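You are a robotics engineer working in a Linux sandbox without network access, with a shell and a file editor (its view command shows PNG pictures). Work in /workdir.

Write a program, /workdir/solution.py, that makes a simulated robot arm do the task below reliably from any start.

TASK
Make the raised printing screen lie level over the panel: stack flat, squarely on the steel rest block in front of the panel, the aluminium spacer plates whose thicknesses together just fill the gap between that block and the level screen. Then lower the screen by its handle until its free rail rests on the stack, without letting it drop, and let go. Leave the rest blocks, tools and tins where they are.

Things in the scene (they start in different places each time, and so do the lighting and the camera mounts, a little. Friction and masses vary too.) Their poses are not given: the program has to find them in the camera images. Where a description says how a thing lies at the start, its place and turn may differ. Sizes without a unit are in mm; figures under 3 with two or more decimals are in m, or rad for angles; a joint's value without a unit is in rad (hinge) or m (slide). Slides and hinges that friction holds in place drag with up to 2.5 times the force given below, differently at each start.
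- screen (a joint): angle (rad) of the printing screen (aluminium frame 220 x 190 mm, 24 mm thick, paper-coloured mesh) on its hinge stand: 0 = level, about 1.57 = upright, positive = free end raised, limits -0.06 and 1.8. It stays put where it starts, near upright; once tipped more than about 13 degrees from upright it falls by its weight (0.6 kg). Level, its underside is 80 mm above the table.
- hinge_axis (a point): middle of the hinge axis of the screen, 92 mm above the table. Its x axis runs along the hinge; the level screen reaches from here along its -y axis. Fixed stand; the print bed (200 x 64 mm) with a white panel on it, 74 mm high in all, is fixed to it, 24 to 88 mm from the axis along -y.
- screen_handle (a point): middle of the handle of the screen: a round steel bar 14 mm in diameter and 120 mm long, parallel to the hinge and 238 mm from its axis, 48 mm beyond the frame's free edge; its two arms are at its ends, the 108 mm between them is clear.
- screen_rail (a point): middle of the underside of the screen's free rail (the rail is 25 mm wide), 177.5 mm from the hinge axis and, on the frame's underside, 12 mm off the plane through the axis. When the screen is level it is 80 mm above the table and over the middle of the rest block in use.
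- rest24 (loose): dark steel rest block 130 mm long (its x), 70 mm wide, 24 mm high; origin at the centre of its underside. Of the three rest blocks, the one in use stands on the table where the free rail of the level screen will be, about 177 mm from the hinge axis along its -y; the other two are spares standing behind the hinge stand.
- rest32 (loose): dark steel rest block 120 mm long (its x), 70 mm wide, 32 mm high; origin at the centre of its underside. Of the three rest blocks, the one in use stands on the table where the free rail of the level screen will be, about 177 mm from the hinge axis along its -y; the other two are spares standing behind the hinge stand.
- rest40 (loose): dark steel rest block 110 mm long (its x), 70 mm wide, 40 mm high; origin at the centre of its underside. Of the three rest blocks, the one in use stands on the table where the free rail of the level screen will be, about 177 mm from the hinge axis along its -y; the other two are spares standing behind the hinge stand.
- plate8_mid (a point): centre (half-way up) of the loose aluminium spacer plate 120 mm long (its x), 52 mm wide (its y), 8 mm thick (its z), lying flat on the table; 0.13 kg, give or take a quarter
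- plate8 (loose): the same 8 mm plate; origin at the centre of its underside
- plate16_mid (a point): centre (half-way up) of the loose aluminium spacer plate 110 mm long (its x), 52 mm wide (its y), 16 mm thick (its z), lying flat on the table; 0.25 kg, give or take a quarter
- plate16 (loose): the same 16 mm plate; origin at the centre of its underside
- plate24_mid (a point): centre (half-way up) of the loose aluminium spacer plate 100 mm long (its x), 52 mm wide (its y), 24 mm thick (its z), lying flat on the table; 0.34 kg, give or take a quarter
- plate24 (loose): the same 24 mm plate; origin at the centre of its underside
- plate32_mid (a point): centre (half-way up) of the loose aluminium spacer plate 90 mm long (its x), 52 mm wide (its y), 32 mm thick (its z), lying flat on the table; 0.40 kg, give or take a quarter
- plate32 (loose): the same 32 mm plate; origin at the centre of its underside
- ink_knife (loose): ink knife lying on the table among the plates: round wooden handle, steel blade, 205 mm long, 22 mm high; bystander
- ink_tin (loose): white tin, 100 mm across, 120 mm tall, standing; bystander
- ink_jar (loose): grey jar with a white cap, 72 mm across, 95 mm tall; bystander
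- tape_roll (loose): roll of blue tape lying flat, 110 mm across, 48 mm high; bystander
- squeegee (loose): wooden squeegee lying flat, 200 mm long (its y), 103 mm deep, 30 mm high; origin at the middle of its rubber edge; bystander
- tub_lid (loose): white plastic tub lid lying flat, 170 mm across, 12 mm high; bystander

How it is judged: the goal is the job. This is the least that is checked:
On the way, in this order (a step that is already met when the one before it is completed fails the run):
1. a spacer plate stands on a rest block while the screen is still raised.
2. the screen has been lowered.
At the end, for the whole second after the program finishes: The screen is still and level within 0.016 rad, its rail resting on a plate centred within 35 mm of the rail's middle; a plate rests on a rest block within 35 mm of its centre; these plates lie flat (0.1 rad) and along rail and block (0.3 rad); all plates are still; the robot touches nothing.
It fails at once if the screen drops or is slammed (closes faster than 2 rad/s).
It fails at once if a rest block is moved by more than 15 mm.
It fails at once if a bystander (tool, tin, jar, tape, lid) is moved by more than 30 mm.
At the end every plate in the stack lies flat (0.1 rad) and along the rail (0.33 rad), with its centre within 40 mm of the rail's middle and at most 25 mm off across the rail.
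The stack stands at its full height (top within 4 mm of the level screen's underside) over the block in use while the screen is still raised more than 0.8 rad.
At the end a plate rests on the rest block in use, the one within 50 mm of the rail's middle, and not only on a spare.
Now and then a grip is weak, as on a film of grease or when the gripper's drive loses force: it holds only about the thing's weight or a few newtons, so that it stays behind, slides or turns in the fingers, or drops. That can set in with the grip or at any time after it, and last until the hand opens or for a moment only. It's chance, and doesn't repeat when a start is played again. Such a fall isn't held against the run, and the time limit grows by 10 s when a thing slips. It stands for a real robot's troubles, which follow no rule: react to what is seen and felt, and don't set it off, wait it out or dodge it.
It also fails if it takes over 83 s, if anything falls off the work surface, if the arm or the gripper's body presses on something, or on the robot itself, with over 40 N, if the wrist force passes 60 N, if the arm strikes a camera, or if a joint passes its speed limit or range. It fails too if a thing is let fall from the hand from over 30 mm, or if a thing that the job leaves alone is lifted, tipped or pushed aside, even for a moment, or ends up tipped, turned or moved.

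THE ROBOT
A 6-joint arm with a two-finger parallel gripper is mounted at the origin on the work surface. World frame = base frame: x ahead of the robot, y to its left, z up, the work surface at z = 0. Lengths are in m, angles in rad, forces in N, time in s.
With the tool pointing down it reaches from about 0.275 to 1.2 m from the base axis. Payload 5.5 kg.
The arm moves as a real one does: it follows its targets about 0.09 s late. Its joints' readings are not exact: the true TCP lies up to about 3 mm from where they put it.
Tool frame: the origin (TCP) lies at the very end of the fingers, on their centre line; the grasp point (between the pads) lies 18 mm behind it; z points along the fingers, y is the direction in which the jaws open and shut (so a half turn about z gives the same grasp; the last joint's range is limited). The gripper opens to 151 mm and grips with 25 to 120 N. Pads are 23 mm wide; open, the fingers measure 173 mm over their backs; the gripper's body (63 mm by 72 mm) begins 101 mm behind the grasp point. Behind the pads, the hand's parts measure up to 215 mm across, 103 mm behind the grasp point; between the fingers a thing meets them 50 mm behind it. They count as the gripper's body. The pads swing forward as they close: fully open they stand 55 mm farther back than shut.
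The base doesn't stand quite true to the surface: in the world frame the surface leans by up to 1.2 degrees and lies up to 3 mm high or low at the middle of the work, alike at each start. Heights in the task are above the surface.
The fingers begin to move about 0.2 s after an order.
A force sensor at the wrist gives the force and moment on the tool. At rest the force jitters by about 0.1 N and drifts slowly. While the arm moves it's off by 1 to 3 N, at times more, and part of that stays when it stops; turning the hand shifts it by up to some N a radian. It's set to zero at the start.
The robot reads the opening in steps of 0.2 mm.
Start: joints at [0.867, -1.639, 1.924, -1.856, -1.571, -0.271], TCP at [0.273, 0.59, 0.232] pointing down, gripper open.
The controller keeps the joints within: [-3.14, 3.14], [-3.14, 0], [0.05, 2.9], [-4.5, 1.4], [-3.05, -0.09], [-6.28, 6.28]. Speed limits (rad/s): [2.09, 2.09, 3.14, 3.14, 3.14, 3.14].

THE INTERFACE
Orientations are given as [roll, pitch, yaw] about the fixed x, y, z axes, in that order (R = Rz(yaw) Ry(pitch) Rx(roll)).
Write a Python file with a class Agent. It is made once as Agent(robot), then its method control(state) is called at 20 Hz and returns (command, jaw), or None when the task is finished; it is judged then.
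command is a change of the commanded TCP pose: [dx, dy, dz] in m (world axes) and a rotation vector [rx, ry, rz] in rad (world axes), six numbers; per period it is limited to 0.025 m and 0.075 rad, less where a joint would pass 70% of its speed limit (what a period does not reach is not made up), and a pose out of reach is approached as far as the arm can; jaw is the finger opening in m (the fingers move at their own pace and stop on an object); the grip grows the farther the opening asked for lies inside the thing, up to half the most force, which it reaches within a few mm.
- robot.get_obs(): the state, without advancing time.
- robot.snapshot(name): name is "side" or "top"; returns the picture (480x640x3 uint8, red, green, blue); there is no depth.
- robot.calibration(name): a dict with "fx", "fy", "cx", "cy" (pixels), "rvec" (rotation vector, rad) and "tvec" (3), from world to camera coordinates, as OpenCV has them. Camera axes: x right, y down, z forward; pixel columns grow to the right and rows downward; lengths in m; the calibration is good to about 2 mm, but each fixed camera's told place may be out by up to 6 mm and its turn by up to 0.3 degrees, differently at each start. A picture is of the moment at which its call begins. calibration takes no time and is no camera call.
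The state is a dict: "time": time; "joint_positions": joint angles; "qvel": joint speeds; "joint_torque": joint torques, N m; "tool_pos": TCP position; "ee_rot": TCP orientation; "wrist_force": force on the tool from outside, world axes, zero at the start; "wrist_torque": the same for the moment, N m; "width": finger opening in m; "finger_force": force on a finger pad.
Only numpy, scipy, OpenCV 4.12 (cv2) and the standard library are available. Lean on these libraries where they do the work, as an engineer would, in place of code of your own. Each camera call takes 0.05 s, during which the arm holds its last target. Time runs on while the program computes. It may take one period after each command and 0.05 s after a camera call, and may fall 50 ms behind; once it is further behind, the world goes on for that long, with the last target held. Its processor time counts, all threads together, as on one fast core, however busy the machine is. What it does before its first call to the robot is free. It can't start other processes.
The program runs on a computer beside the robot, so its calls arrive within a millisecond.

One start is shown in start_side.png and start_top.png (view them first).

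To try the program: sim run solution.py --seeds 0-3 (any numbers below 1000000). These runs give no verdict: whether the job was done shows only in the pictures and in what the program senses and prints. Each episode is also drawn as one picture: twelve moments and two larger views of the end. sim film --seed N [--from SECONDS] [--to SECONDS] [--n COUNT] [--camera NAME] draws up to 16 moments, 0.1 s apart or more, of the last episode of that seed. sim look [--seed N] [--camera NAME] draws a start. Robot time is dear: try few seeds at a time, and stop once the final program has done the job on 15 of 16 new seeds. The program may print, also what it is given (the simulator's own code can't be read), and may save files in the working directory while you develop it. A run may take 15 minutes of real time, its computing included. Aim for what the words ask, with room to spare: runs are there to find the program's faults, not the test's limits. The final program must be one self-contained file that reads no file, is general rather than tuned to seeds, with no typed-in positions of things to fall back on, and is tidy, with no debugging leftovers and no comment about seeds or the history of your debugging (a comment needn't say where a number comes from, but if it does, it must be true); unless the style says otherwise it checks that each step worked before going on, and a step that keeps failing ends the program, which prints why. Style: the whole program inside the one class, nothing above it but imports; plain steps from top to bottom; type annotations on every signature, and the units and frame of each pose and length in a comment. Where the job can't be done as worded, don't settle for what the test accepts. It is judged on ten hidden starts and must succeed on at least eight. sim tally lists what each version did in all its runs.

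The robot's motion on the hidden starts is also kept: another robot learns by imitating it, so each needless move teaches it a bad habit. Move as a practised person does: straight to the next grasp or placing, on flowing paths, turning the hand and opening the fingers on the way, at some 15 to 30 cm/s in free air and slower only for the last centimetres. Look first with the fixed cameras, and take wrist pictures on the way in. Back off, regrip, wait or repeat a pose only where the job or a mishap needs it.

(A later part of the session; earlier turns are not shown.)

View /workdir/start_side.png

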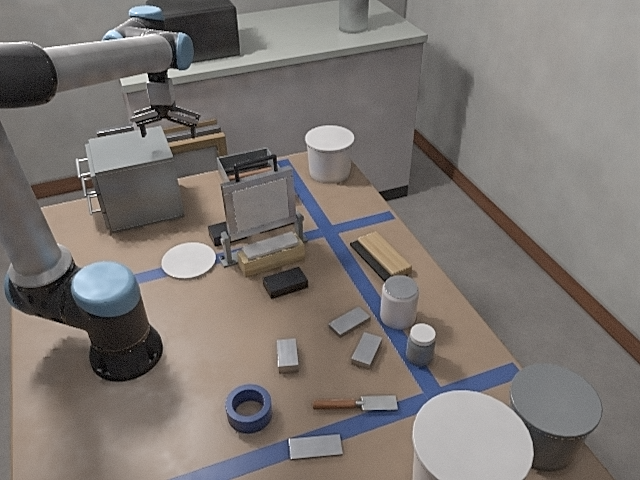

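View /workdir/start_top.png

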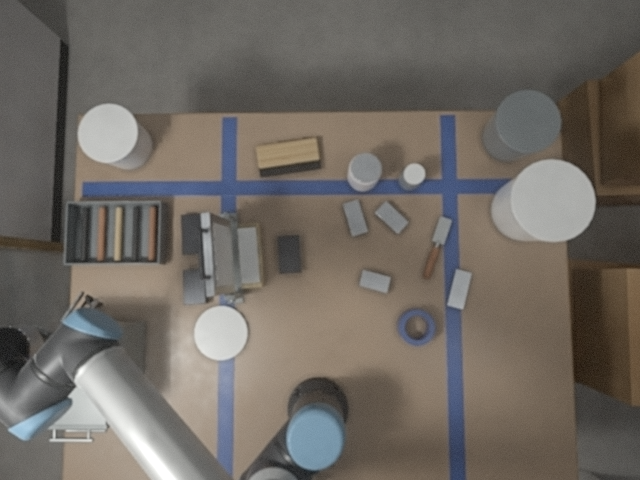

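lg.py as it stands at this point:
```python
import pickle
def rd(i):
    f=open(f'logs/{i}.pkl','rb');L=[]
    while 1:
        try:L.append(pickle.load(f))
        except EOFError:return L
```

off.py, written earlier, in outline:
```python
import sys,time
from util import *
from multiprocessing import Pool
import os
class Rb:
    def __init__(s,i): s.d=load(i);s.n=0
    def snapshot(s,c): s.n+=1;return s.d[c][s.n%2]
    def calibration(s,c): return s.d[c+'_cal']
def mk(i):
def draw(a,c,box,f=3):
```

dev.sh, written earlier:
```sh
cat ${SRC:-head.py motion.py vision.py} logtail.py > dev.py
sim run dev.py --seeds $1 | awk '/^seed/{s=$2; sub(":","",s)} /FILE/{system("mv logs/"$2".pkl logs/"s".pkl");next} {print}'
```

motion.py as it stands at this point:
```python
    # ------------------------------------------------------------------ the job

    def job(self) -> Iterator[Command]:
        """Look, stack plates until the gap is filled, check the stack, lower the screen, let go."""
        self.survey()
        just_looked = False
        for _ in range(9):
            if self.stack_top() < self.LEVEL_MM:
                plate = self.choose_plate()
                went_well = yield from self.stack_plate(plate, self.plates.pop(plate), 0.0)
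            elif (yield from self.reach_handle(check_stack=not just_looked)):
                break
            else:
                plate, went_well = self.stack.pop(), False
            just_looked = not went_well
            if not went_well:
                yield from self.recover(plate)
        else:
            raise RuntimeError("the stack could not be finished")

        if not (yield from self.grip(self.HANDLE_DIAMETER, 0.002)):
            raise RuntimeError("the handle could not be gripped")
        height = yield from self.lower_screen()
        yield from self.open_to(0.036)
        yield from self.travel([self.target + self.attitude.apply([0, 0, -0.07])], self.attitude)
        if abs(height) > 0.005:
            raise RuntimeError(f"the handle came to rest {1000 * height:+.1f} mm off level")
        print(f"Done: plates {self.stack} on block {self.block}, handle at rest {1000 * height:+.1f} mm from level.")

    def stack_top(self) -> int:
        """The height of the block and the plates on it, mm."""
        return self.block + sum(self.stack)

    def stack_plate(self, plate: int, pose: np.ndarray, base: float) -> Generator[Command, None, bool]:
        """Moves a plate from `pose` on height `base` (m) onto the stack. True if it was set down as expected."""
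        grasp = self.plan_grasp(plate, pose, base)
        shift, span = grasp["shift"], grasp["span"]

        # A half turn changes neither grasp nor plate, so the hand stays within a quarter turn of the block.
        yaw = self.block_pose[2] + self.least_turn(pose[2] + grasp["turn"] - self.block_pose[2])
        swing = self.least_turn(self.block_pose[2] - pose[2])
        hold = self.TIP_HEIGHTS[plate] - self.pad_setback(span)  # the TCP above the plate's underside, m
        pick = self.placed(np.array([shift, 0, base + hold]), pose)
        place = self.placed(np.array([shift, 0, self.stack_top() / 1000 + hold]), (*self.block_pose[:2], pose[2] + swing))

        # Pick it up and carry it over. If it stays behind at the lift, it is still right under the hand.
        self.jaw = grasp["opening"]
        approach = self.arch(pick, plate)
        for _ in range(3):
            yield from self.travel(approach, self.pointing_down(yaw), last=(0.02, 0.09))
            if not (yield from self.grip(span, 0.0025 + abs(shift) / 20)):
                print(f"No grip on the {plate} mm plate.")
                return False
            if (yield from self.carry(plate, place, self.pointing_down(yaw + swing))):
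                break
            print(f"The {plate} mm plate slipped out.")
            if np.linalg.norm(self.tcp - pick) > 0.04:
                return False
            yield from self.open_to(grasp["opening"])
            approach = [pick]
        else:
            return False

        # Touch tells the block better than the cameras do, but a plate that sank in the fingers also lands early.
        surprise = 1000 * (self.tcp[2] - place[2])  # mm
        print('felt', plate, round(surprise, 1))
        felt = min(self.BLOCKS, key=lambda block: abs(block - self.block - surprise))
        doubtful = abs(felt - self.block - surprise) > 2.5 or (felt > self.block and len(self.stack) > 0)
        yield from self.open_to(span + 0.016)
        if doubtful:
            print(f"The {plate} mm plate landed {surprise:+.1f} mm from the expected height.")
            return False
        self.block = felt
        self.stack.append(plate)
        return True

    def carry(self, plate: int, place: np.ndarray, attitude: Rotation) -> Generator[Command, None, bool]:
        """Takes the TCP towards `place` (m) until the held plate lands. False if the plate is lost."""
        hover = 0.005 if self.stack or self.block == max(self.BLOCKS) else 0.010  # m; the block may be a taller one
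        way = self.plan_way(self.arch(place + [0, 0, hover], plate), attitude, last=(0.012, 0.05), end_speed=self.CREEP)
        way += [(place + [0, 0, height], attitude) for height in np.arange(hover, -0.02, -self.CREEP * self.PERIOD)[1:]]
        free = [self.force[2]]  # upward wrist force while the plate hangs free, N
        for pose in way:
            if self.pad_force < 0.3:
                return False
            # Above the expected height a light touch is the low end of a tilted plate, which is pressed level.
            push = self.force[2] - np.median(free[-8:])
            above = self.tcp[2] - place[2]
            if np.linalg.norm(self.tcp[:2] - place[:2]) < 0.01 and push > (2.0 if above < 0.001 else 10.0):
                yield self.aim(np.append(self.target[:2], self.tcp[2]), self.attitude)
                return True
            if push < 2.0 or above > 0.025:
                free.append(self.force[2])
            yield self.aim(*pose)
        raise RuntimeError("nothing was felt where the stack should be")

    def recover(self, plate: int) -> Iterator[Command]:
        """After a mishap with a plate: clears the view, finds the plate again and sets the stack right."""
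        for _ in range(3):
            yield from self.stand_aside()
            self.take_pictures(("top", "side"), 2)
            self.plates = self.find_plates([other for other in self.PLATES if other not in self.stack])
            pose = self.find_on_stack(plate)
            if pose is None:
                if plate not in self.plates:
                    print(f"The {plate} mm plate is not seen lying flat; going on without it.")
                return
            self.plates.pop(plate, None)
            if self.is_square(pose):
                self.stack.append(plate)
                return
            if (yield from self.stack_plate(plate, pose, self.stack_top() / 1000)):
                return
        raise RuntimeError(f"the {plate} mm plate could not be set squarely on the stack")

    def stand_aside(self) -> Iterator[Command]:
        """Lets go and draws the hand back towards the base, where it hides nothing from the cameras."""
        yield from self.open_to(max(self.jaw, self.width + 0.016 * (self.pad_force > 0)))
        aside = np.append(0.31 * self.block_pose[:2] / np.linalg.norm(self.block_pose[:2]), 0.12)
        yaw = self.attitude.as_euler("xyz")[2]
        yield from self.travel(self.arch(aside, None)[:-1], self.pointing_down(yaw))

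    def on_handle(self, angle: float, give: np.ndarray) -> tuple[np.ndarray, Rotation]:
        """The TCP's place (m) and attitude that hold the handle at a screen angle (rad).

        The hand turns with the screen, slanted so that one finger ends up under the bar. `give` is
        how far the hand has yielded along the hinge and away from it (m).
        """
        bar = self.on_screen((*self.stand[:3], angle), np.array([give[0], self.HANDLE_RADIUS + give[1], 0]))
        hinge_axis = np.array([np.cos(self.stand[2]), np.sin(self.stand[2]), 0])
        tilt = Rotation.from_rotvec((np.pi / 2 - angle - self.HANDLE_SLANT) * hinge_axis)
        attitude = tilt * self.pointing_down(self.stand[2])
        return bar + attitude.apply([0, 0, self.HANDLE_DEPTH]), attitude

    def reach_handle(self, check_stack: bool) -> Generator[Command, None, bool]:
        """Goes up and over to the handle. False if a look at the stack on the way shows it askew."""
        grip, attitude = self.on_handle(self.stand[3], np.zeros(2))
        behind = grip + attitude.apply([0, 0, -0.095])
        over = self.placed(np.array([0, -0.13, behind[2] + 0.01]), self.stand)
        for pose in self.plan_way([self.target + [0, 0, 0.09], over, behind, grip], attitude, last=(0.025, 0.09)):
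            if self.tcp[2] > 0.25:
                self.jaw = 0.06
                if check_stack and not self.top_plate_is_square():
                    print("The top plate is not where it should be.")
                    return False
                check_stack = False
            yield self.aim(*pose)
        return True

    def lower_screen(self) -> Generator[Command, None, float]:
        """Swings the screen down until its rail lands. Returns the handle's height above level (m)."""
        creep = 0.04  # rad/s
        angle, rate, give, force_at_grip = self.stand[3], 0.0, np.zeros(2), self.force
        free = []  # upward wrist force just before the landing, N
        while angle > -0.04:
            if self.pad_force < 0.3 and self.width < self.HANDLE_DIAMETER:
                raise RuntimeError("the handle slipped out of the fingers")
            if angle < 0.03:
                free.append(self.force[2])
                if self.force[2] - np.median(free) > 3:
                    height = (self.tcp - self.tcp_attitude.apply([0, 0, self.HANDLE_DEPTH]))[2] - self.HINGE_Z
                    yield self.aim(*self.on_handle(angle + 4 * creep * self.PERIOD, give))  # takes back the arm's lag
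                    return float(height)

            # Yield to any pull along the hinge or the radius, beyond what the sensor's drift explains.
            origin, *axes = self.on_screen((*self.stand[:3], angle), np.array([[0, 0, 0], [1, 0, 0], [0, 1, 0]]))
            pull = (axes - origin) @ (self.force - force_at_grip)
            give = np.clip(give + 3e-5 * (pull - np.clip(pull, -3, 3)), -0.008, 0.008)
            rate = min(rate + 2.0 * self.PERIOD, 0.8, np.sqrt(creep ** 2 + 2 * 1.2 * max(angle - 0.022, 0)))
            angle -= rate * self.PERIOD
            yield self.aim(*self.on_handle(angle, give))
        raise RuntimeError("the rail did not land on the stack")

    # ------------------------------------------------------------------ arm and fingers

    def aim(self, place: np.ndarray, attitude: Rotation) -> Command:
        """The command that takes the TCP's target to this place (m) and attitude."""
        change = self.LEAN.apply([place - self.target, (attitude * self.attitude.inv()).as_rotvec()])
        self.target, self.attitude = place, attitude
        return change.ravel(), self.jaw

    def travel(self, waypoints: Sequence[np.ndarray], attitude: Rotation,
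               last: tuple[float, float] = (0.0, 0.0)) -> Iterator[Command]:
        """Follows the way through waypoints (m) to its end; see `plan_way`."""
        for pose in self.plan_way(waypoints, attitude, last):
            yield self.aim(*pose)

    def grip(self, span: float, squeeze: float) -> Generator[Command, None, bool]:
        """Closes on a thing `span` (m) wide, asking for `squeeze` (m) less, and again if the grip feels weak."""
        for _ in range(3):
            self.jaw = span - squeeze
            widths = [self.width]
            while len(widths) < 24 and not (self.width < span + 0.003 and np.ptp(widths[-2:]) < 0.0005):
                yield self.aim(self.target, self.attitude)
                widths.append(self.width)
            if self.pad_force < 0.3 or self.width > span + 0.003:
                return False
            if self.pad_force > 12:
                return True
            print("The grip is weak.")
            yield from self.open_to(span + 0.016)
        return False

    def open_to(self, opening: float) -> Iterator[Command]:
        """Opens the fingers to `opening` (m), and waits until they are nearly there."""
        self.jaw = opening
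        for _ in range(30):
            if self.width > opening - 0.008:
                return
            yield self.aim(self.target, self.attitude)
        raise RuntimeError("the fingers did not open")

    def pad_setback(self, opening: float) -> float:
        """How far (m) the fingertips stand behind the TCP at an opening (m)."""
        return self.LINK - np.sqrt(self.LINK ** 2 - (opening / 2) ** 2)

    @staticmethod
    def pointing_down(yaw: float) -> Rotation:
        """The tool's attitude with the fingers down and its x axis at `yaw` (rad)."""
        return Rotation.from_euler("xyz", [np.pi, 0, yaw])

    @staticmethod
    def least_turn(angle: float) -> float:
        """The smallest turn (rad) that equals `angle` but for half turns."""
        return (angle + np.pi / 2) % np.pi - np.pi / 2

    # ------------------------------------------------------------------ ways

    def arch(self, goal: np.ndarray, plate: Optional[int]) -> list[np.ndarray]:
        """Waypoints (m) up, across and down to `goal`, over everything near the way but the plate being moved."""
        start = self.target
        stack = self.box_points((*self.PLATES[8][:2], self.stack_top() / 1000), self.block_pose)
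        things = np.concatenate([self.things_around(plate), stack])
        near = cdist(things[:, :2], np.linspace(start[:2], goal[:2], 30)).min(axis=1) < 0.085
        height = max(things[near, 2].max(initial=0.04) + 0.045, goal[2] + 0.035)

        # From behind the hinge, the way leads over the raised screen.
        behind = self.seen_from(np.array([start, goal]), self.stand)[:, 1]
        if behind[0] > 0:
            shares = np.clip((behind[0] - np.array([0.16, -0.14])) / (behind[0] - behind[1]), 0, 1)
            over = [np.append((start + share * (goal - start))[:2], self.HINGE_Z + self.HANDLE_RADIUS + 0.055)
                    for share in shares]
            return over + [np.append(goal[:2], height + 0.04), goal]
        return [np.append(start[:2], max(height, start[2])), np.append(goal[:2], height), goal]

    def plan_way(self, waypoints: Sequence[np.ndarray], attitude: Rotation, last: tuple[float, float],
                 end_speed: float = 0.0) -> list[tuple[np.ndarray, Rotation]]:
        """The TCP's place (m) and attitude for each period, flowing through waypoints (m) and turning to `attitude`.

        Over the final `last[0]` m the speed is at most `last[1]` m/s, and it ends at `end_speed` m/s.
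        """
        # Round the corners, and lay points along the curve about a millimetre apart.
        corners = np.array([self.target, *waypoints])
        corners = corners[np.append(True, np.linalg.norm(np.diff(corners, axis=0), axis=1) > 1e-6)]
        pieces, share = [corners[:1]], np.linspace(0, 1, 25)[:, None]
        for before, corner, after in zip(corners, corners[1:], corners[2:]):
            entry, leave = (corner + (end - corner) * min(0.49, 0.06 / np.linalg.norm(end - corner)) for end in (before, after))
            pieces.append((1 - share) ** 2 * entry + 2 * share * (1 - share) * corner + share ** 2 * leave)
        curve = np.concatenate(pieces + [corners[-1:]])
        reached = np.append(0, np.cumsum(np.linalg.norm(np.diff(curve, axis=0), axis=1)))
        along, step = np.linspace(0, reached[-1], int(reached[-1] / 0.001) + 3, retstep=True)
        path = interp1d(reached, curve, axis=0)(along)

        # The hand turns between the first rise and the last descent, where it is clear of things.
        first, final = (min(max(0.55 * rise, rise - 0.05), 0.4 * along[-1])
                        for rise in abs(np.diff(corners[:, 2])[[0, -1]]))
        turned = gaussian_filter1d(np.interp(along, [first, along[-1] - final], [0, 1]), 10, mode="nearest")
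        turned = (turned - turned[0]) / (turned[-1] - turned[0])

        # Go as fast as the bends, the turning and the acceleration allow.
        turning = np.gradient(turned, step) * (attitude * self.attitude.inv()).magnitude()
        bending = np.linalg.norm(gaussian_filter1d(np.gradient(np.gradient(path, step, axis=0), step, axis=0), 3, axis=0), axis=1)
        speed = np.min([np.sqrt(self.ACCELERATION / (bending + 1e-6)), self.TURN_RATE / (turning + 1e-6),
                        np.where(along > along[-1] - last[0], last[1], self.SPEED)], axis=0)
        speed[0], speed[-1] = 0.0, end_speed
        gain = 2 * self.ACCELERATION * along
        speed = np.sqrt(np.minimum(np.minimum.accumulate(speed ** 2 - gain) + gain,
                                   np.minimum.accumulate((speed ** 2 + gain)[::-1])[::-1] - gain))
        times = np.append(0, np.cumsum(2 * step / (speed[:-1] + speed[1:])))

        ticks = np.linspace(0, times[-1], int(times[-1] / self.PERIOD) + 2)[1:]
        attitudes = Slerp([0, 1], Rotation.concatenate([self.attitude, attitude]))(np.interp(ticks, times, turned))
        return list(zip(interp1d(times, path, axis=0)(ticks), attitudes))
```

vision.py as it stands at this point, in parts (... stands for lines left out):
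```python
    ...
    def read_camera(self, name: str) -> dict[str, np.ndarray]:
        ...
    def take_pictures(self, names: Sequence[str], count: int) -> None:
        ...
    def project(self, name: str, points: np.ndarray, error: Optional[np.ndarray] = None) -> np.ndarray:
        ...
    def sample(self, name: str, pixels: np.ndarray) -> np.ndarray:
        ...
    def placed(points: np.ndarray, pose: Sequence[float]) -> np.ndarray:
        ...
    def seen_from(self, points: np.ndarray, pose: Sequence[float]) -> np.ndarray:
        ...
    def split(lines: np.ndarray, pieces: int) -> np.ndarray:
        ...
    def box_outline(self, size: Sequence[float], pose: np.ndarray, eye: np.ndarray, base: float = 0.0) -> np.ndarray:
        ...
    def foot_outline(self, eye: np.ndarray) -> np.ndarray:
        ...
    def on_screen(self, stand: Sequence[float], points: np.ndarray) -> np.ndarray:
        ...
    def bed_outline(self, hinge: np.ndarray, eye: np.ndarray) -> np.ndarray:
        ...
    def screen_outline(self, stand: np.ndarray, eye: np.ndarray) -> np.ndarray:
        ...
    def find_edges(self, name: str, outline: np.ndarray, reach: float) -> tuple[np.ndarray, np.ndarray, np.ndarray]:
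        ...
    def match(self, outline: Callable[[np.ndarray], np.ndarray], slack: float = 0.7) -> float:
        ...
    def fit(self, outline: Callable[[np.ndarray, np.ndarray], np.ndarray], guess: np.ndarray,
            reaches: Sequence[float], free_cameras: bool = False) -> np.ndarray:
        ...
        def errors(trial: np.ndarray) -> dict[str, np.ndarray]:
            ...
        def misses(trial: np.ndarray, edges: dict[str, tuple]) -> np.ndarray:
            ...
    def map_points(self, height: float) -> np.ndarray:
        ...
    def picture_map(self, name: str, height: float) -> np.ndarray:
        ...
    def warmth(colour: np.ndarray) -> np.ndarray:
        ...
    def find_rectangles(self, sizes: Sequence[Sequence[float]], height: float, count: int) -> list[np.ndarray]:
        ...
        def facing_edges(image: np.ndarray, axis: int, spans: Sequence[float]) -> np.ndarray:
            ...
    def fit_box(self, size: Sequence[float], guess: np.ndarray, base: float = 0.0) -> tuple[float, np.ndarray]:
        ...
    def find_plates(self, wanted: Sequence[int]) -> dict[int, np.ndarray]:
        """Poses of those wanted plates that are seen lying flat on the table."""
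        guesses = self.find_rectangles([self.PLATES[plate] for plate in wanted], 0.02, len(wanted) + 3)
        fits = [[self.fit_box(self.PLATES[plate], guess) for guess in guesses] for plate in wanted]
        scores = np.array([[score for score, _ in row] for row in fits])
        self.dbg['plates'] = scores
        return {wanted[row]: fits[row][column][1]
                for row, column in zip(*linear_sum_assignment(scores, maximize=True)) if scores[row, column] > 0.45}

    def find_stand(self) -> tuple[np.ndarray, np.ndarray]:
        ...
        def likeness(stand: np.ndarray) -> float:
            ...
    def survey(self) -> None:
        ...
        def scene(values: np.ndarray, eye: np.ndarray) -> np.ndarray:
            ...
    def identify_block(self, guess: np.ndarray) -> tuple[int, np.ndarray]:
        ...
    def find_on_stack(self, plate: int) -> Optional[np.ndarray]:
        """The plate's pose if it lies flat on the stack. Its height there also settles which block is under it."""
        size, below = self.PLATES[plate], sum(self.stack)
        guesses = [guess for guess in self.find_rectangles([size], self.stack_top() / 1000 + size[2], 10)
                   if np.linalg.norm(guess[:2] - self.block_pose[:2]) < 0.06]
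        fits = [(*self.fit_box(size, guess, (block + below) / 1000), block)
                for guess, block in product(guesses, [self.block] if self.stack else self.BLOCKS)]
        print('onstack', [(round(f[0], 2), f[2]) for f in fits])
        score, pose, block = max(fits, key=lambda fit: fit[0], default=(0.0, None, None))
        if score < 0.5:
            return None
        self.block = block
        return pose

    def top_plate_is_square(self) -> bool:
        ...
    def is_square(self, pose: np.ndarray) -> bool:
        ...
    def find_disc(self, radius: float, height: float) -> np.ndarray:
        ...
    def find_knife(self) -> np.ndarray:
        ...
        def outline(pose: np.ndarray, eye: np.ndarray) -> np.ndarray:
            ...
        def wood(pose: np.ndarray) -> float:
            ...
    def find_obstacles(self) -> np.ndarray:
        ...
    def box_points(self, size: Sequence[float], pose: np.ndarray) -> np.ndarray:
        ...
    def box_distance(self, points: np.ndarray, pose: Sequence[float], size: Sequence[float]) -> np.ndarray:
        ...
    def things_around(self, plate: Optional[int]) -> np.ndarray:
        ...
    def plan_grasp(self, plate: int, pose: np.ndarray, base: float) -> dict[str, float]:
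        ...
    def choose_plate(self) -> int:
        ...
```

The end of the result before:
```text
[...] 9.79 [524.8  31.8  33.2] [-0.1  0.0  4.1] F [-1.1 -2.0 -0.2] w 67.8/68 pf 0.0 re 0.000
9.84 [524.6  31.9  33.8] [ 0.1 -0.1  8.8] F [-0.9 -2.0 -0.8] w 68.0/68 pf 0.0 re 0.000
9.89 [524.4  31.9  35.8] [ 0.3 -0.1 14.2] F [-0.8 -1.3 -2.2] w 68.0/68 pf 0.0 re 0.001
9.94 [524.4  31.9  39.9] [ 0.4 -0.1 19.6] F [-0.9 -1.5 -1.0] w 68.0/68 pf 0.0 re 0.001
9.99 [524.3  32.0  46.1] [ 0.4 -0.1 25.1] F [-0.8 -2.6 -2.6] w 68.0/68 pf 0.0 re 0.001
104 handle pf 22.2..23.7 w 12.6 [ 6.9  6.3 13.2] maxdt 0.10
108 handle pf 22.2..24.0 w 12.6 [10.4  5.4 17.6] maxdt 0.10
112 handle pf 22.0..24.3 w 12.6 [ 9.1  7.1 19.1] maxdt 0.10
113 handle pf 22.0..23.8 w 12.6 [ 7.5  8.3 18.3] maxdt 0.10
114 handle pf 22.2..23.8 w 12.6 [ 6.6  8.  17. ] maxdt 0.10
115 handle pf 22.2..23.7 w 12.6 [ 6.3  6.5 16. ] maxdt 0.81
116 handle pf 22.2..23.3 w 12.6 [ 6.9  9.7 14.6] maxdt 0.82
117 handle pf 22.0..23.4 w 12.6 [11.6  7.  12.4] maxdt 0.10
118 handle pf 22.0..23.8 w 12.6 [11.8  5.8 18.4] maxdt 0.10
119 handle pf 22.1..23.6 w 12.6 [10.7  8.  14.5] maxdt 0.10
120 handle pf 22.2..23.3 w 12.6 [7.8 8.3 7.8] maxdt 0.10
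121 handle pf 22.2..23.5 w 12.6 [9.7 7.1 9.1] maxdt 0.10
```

```bash
cd /workdir; python3 - <<'E'
s=open('motion.py').read()
def R(a,b):
    global s
    assert a in s,a
    s=s.replace(a,b)
a=s.index("        # Touch tells");b=s.index("    def carry(")
s=s[:a]+'''        surprise = 1000 * (self.tcp[2] - place[2])  # mm
        print('felt', plate, round(surprise, 1))
        yield from self.open_to(span + 0.016)

        # A late landing means a lower block than it looked. A slightly early one means the plate sank
        # in the fingers; a much earlier one could be that or a taller block, and needs a look.
        lower = [block for block in self.BLOCKS if block < self.block and abs(block - self.block - surprise) < 2.5]
        if lower:
            self.block = lower[0]
        elif not -2.5 < surprise < 5.5:
            print(f"The {plate} mm plate landed {surprise:+.1f} mm from the expected height.")
            return False
        self.stack.append(plate)
        return True

'''+s[b:]
open('motion.py','w').write(s)
s=open('vision.py').read()
R("product(guesses, [self.block] if self.stack else self.BLOCKS)","product(guesses, self.BLOCKS)")
open('vision.py','w').write(s)
E
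cat > inj.py <<'E'

def inject(s,c):
    mode=int(abs(s.robot.calibration('top')['tvec'][0])*1e9)%6
    d=np.linalg.norm(s.tcp[:2]-s.block_pose[:2])
    if not hasattr(s,'n_inj') and s.pad_force>10 and s.jaw>.03:
        if [True, d<.17 and s.tcp[2]>.06, d<.075, d<.085 and s.stack, d<.05 and s.stack, d<.11][mode]:
            s.n_inj=0;print('INJECT',mode,round(d,3),s.tcp.round(3))
    if getattr(s,'n_inj',9)<4:
        s.n_inj+=1;return c[0],c[1]+.008
    return c
E
SRC="head.py motion.py vision.py inj.py" bash dev.sh 0-7
```

```text
seed 0: ran (24.0 s, 2.1 s of it while the program computed)
  peaks (forces smoothed over 0.04 s; joint_speed as a share of its limit): {'wrist_N': 18.28, 'joint_speed': 0.43}
  printed:
    felt 16 0.1
    INJECT 4 0.043 [ 0.533 -0.063  0.093]
    The 32 mm plate slipped out.
    onstack [(0.53, 24), (0.67, 32), (0.52, 40)]
    Done: plates [16, 32] on block 32, handle at rest -0.8 mm from level.
seed 1: ran (25.43 s, 1.63 s of it while the program computed)
  peaks (forces smoothed over 0.04 s; joint_speed as a share of its limit): {'wrist_N': 14.49, 'joint_speed': 0.42}
  printed:
    INJECT 0 0.435 [ 0.435 -0.45   0.004]
    The 24 mm plate slipped out.
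    felt 24 0.3
    felt 32 0.4
    check 0.78 [-1.4 -0.2 17.1]
    Done: plates [24, 32] on block 24, handle at rest -1.3 mm from level.
seed 2: ran (29.72 s, 2.07 s of it while the program computed)
  peaks (forces smoothed over 0.04 s; joint_speed as a share of its limit): {'wrist_N': 17.28, 'joint_speed': 0.39}
  printed:
    INJECT 1 0.165 [ 0.584 -0.157  0.07 ]
    The 16 mm plate slipped out.
    onstack [(0.41, 24), (0.27, 32), (0.29, 40)]
    felt 8 0.1
    felt 32 0.3
    check 0.98 [-0.9  1.  -9.1]
    Done: plates [8, 32] on block 40, handle at rest -1.2 mm from level.
seed 3: ran (24.96 s, 1.86 s of it while the program computed)
  peaks (forces smoothed over 0.04 s; joint_speed as a share of its limit): {'wrist_N': 18.94, 'joint_speed': 0.44}
  printed:
    felt 24 0.0
    INJECT 4 0.045 [ 0.504 -0.044  0.093]
    The 32 mm plate slipped out.
    onstack [(0.83, 24), (0.63, 32), (0.42, 40)]
    Done: plates [24, 32] on block 24, handle at rest -0.9 mm from level.
seed 4: ran (29.42 s, 2.02 s of it while the program computed)
  peaks (forces smoothed over 0.04 s; joint_speed as a share of its limit): {'wrist_N': 16.94, 'joint_speed': 0.45}
  printed:
    felt 24 0.2
    INJECT 4 0.042 [ 0.554 -0.013  0.138]
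    The 32 mm plate slipped out.
    onstack [(0.72, 24), (0.55, 32), (0.54, 40)]
    felt 32 0.3
    Done: plates [24, 32] on block 24, handle at rest -1.3 mm from level.
seed 5: ran (32.57 s, 1.97 s of it while the program computed)
  peaks (forces smoothed over 0.04 s; joint_speed as a share of its limit): {'wrist_N': 19.45, 'joint_speed': 0.39}
  printed:
    INJECT 5 0.108 [ 0.534 -0.086  0.093]
    The 16 mm plate slipped out.
    onstack [(0.64, 24), (0.86, 32), (0.55, 40)]
    felt 16 -0.6
    The 32 mm plate slipped out.
    felt 32 0.1
    check 0.92 [ 0.4 -0.5  3.1]
    Done: plates [16, 32] on block 32, handle at rest -1.6 mm from level.
seed 6: ran (26.26 s, 1.56 s of it while the program computed)
  peaks (forces smoothed over 0.04 s; joint_speed as a share of its limit): {'wrist_N': 19.67, 'joint_speed': 0.42}
  printed:
    INJECT 0 0.539 [ 0.388 -0.471  0.   ]
    The 16 mm plate slipped out.
    felt 16 0.1
    felt 24 0.2
    check 0.72 [-1.6 -1.  -0.1]
    Done: plates [16, 24] on block 40, handle at rest -1.2 mm from level.
seed 7: ran (28.71 s, 1.91 s of it while the program computed)
  peaks (forces smoothed over 0.04 s; joint_speed as a share of its limit): {'wrist_N': 16.43, 'joint_speed': 0.41}
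  printed:
    felt 16 0.2
    INJECT 3 0.076 [ 0.488 -0.014  0.101]
    The 24 mm plate slipped out.
    onstack [(0.47, 24), (0.42, 32), (0.68, 40)]
    felt 24 0.2
    Done: plates [16, 24] on block 40, handle at rest -0.9 mm from level.
seed 0 drawn, picture: /workdir/pics/film_90_0.png
seed 1 drawn, picture: /workdir/pics/film_90_1.png
seed 2 drawn, picture: /workdir/pics/film_90_2.png
seed 3 drawn, picture: /workdir/pics/film_90_3.png
seed 4 drawn, picture: /workdir/pics/film_90_4.png
seed 5 drawn, picture: /workdir/pics/film_90_5.png
seed 6 drawn, picture: /workdir/pics/film_90_6.png
seed 7 drawn, picture: /workdir/pics/film_90_7.png
8 run
```

```bash
cd /workdir; cat > shots.py <<'E'
import sys,cv2,numpy as np
from lg import rd
rows=[]
for i in sys.argv[1:]:
    S=[s for r in rd(i) for s in r.get('shots',[])];r=[]
    mids=[s for s in S[1:-1] if 'top' in s] or [S[-2]]
    z=lambda a:cv2.resize(a[:,:,::-1],None,fx=2,fy=2,interpolation=cv2.INTER_CUBIC)
    r=[z(mids[0].get('top',S[0]['top'])[160:310,230:470]),z(mids[0]['side'][240:390,210:450]),z(S[-2]['side'][230:380,210:450]),z(S[-1]['top'][160:310,190:430])]
    r=np.hstack(r);cv2.putText(r,i,(5,25),0,.9,(0,255,255),2);rows.append(r)
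cv2.imwrite('a.png',np.vstack(rows))
E
python3 shots.py 0 2 3 4 5 7
```

View /workdir/a.png

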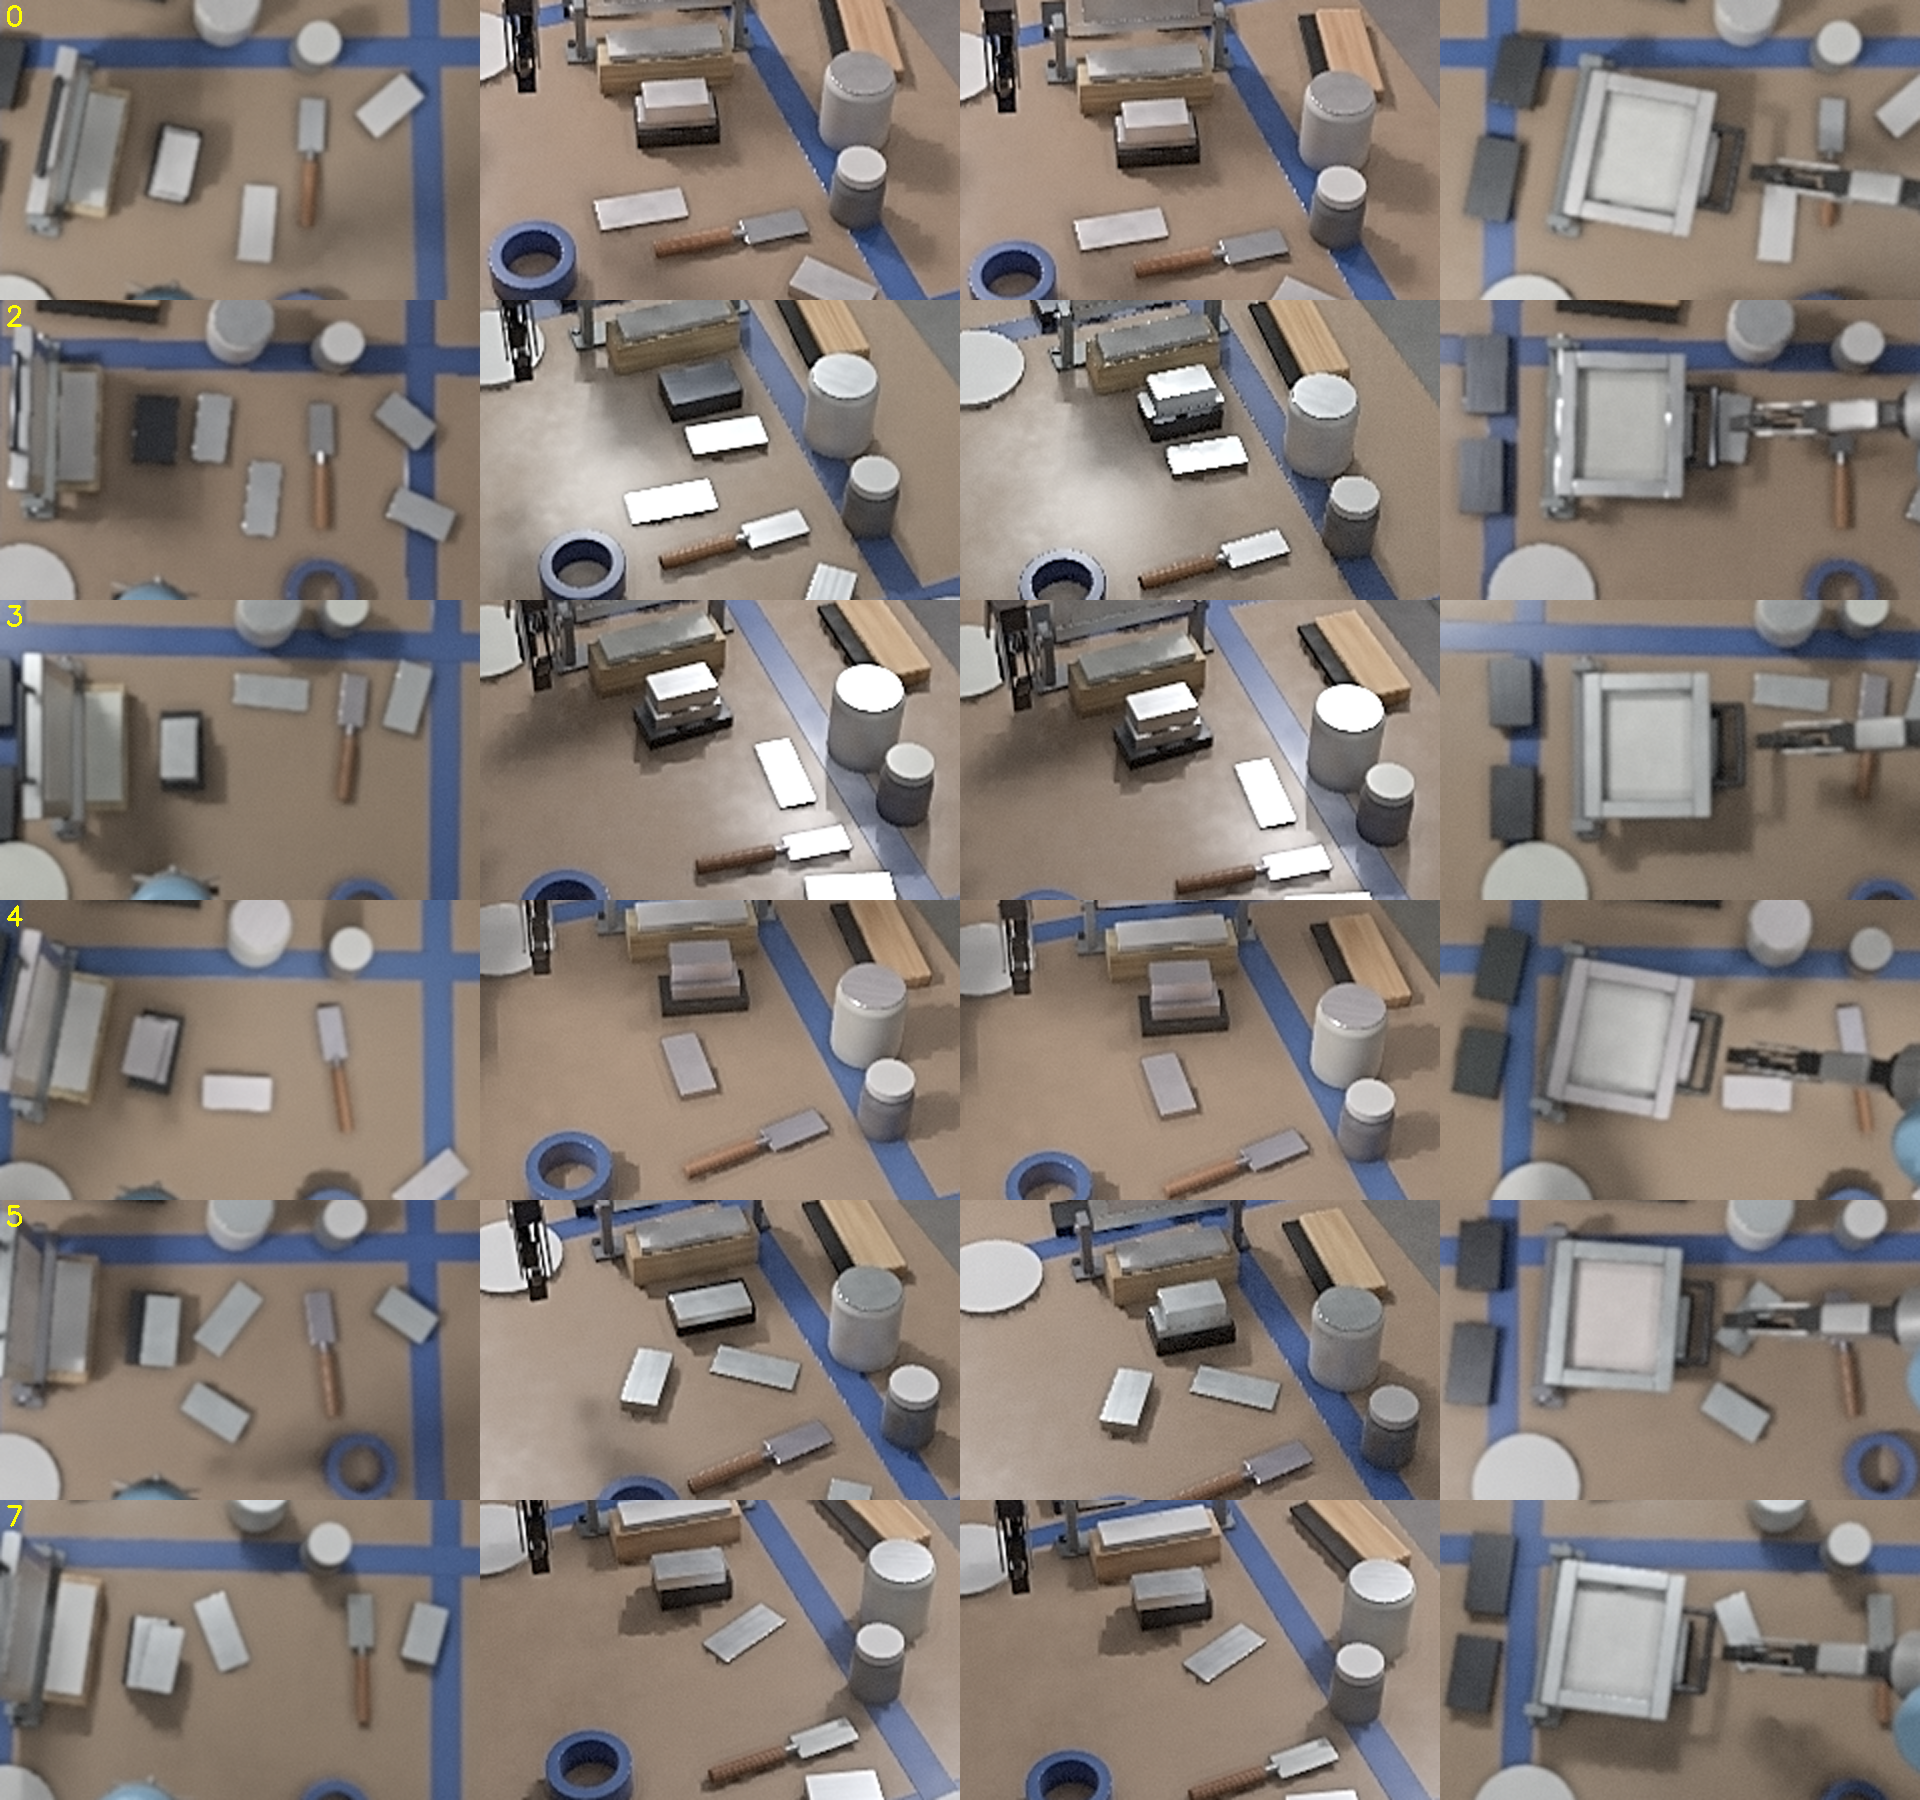

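```bash
cd /workdir; export OMP_NUM_THREADS=1; python3 - <<'E'
s=open('motion.py').read()
def R(a,b):
    global s
    assert a in s,a
    s=s.replace(a,b)
R('''            if self.pad_force < 0.3:
                return False''','''            if self.hand_is_empty():
                return False''')
R("if self.pad_force < 0.3 and self.width < self.HANDLE_DIAMETER:","if self.hand_is_empty():")
R("if self.pad_force < 0.3 or self.width > span + 0.003:","if self.hand_is_empty() or self.width > span + 0.003:")
R('''    def pad_setback(''','''    def hand_is_empty(self) -> bool:
        """Whether the fingers have reached the opening asked for and feel nothing."""
        return self.pad_force < 0.3 and self.width < self.jaw + 0.001

    def pad_setback(''')
R('''            if self.tcp[2] > 0.25:
                self.jaw = 0.06
                if check_stack and not self.top_plate_is_square():
                    print("The top plate is not where it should be.")
                    return False
                check_stack = False
''','''            if self.tcp[2] > 0.09:  # clear of the stack
                self.jaw = 0.06
            if check_stack and self.tcp[2] > 0.25:  # clear of the camera's view of it
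                check_stack = False
                if not self.top_plate_is_square():
                    print("The top plate is not where it should be.")
                    return False
''')
open('motion.py','w').write(s)
s=open('vision.py').read()
R('''        if score < 0.5:
            return None''','''        on_table = self.fit_box(size, self.plates[plate])[0] if plate in self.plates else 0.0
        if score < max(0.5, on_table):
            return None''')
R("scores[row, column] > 0.45","scores[row, column] > 0.53")
open('vision.py','w').write(s)
E
cat > sweep.py <<'E'
import off
from off import *
from scipy.spatial import cKDTree
from itertools import product
ns={};exec(open('head.py').read()+open('motion.py').read()+open('vision.py').read(),ns);off.A=A=ns['Agent']
Ro=ns['Rotation']
def hand(w):
    b=.08-np.sqrt(.0064-(w/2)**2);P=[]
    for s,x in product((-1,1),(-1,0,1)):
        for h in np.linspace(0,.066,10):
            P+= [(x*(.012 if h<.025 else .02),s*(w/2+np.interp(h,[0,.02,.05,.066],[.011,.014,.032,.032])),-b-h),(x*.012,s*w/2,-b-min(h,.03))]
        for u in np.linspace(0,1,6):P.append((x*.02,s*((w/2+.032)*(1-u)+.036*u),(-b-.066)*(1-u)-.14*u))
    for h in np.linspace(.12,.4,20):
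        for a in np.linspace(0,6.28,12):P.append((.046*np.cos(a),.046*np.sin(a),-h))
    return np.array(P)
def solid(P): return np.concatenate([P*[1,1,k] for k in np.linspace(0,1,20)])
def f(i):
    a=mk(i);a.stack=[];a.target=np.array([.27,.587,.237]);a.attitude=a.pointing_down(1.138);out={}
    g=np.array(list(product(np.linspace(-.11,.11,45),np.linspace(0,.19,39),(-.012,.012))));bar=np.array([(x,.238+.007*np.cos(t),.007*np.sin(t)) for x in np.linspace(-.06,.06,25) for t in np.linspace(0,6.28,8)])
    scr=a.on_screen(a.stand,np.r_[g,bar])
    def run(name,way,pts,obs):
        T=cKDTree(obs);out[name]=min(out.get(name,999),min(T.query(R.apply(pts)+p)[0].min() for p,R in way)*1e3);a.target,a.attitude=way[-1]
    while a.stack_top()<80:
        k=a.choose_plate();pose=a.plates.pop(k);G=a.plan_grasp(k,pose,0);sh=G['shift'];hold=a.TIP_HEIGHTS[k]-a.pad_setback(G['span'])
        yaw=a.block_pose[2]+a.least_turn(pose[2]+G['turn']-a.block_pose[2]);sw=a.least_turn(a.block_pose[2]-pose[2])
        pick=a.placed(np.array([sh,0,hold]),pose);place=a.placed(np.array([sh,0,a.stack_top()/1e3+hold]),(*a.block_pose[:2],pose[2]+sw))
        th=a.things_around(k);obs=np.r_[solid(th),scr];nb=np.r_[solid(th[np.linalg.norm(th[:,:2]-a.block_pose[:2],axis=1)>.075]),scr]
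        run('pick',a.plan_way(a.arch(pick,k),a.pointing_down(yaw),(.02,.09)),hand(G['opening']),obs if not a.stack else nb)
        pl=a.attitude.inv().apply(a.box_points(a.PLATES[k],pose)*[1,1,0]-pick);t0=(a.target,a.attitude)
        way=a.plan_way(a.arch(place+[0,0,.005],k),a.pointing_down(yaw+sw),(.012,.05))
        run('plate',[w for w in way if np.linalg.norm(w[0][:2]-pick[:2])>.001],pl,nb);run('carry',way,hand(G['span']),nb);a.stack.append(k)
    obs=solid(a.things_around(None))
    grip,att=a.on_handle(a.stand[3],np.zeros(2));be=grip+att.apply([0,0,-.095]);ov=a.placed(np.array([0,-.13,be[2]+.01]),a.stand)
    way=a.plan_way([a.target+[0,0,.09],ov,be,grip],att,(.025,.09));run('reach',way,hand(.06),scr)
    run('lower',[a.on_handle(t,np.zeros(2)) for t in np.linspace(.5,0,10)],hand(.036),obs)
    print(i,{k:round(v) for k,v in out.items()},flush=True);return list(out.values())
r=np.array(Pool(4).map(f,range(48)));print('99',np.sort(r,0)[:5],r.argmin(0))
E
python3 sweep.py | tail -6
```

```text
47 {'pick': 16, 'plate': 52, 'carry': 27, 'reach': 14, 'lower': 32}
99 [[ 1.01 30.31  4.65 13.85 32.33]
 [ 9.3  32.06 15.55 13.85 32.44]
 [ 9.88 32.79 16.11 13.85 32.98]
 [10.89 33.28 20.51 13.85 33.79]
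 [11.98 33.76 20.77 13.85 33.85]] [37 21 37 42 10]
```

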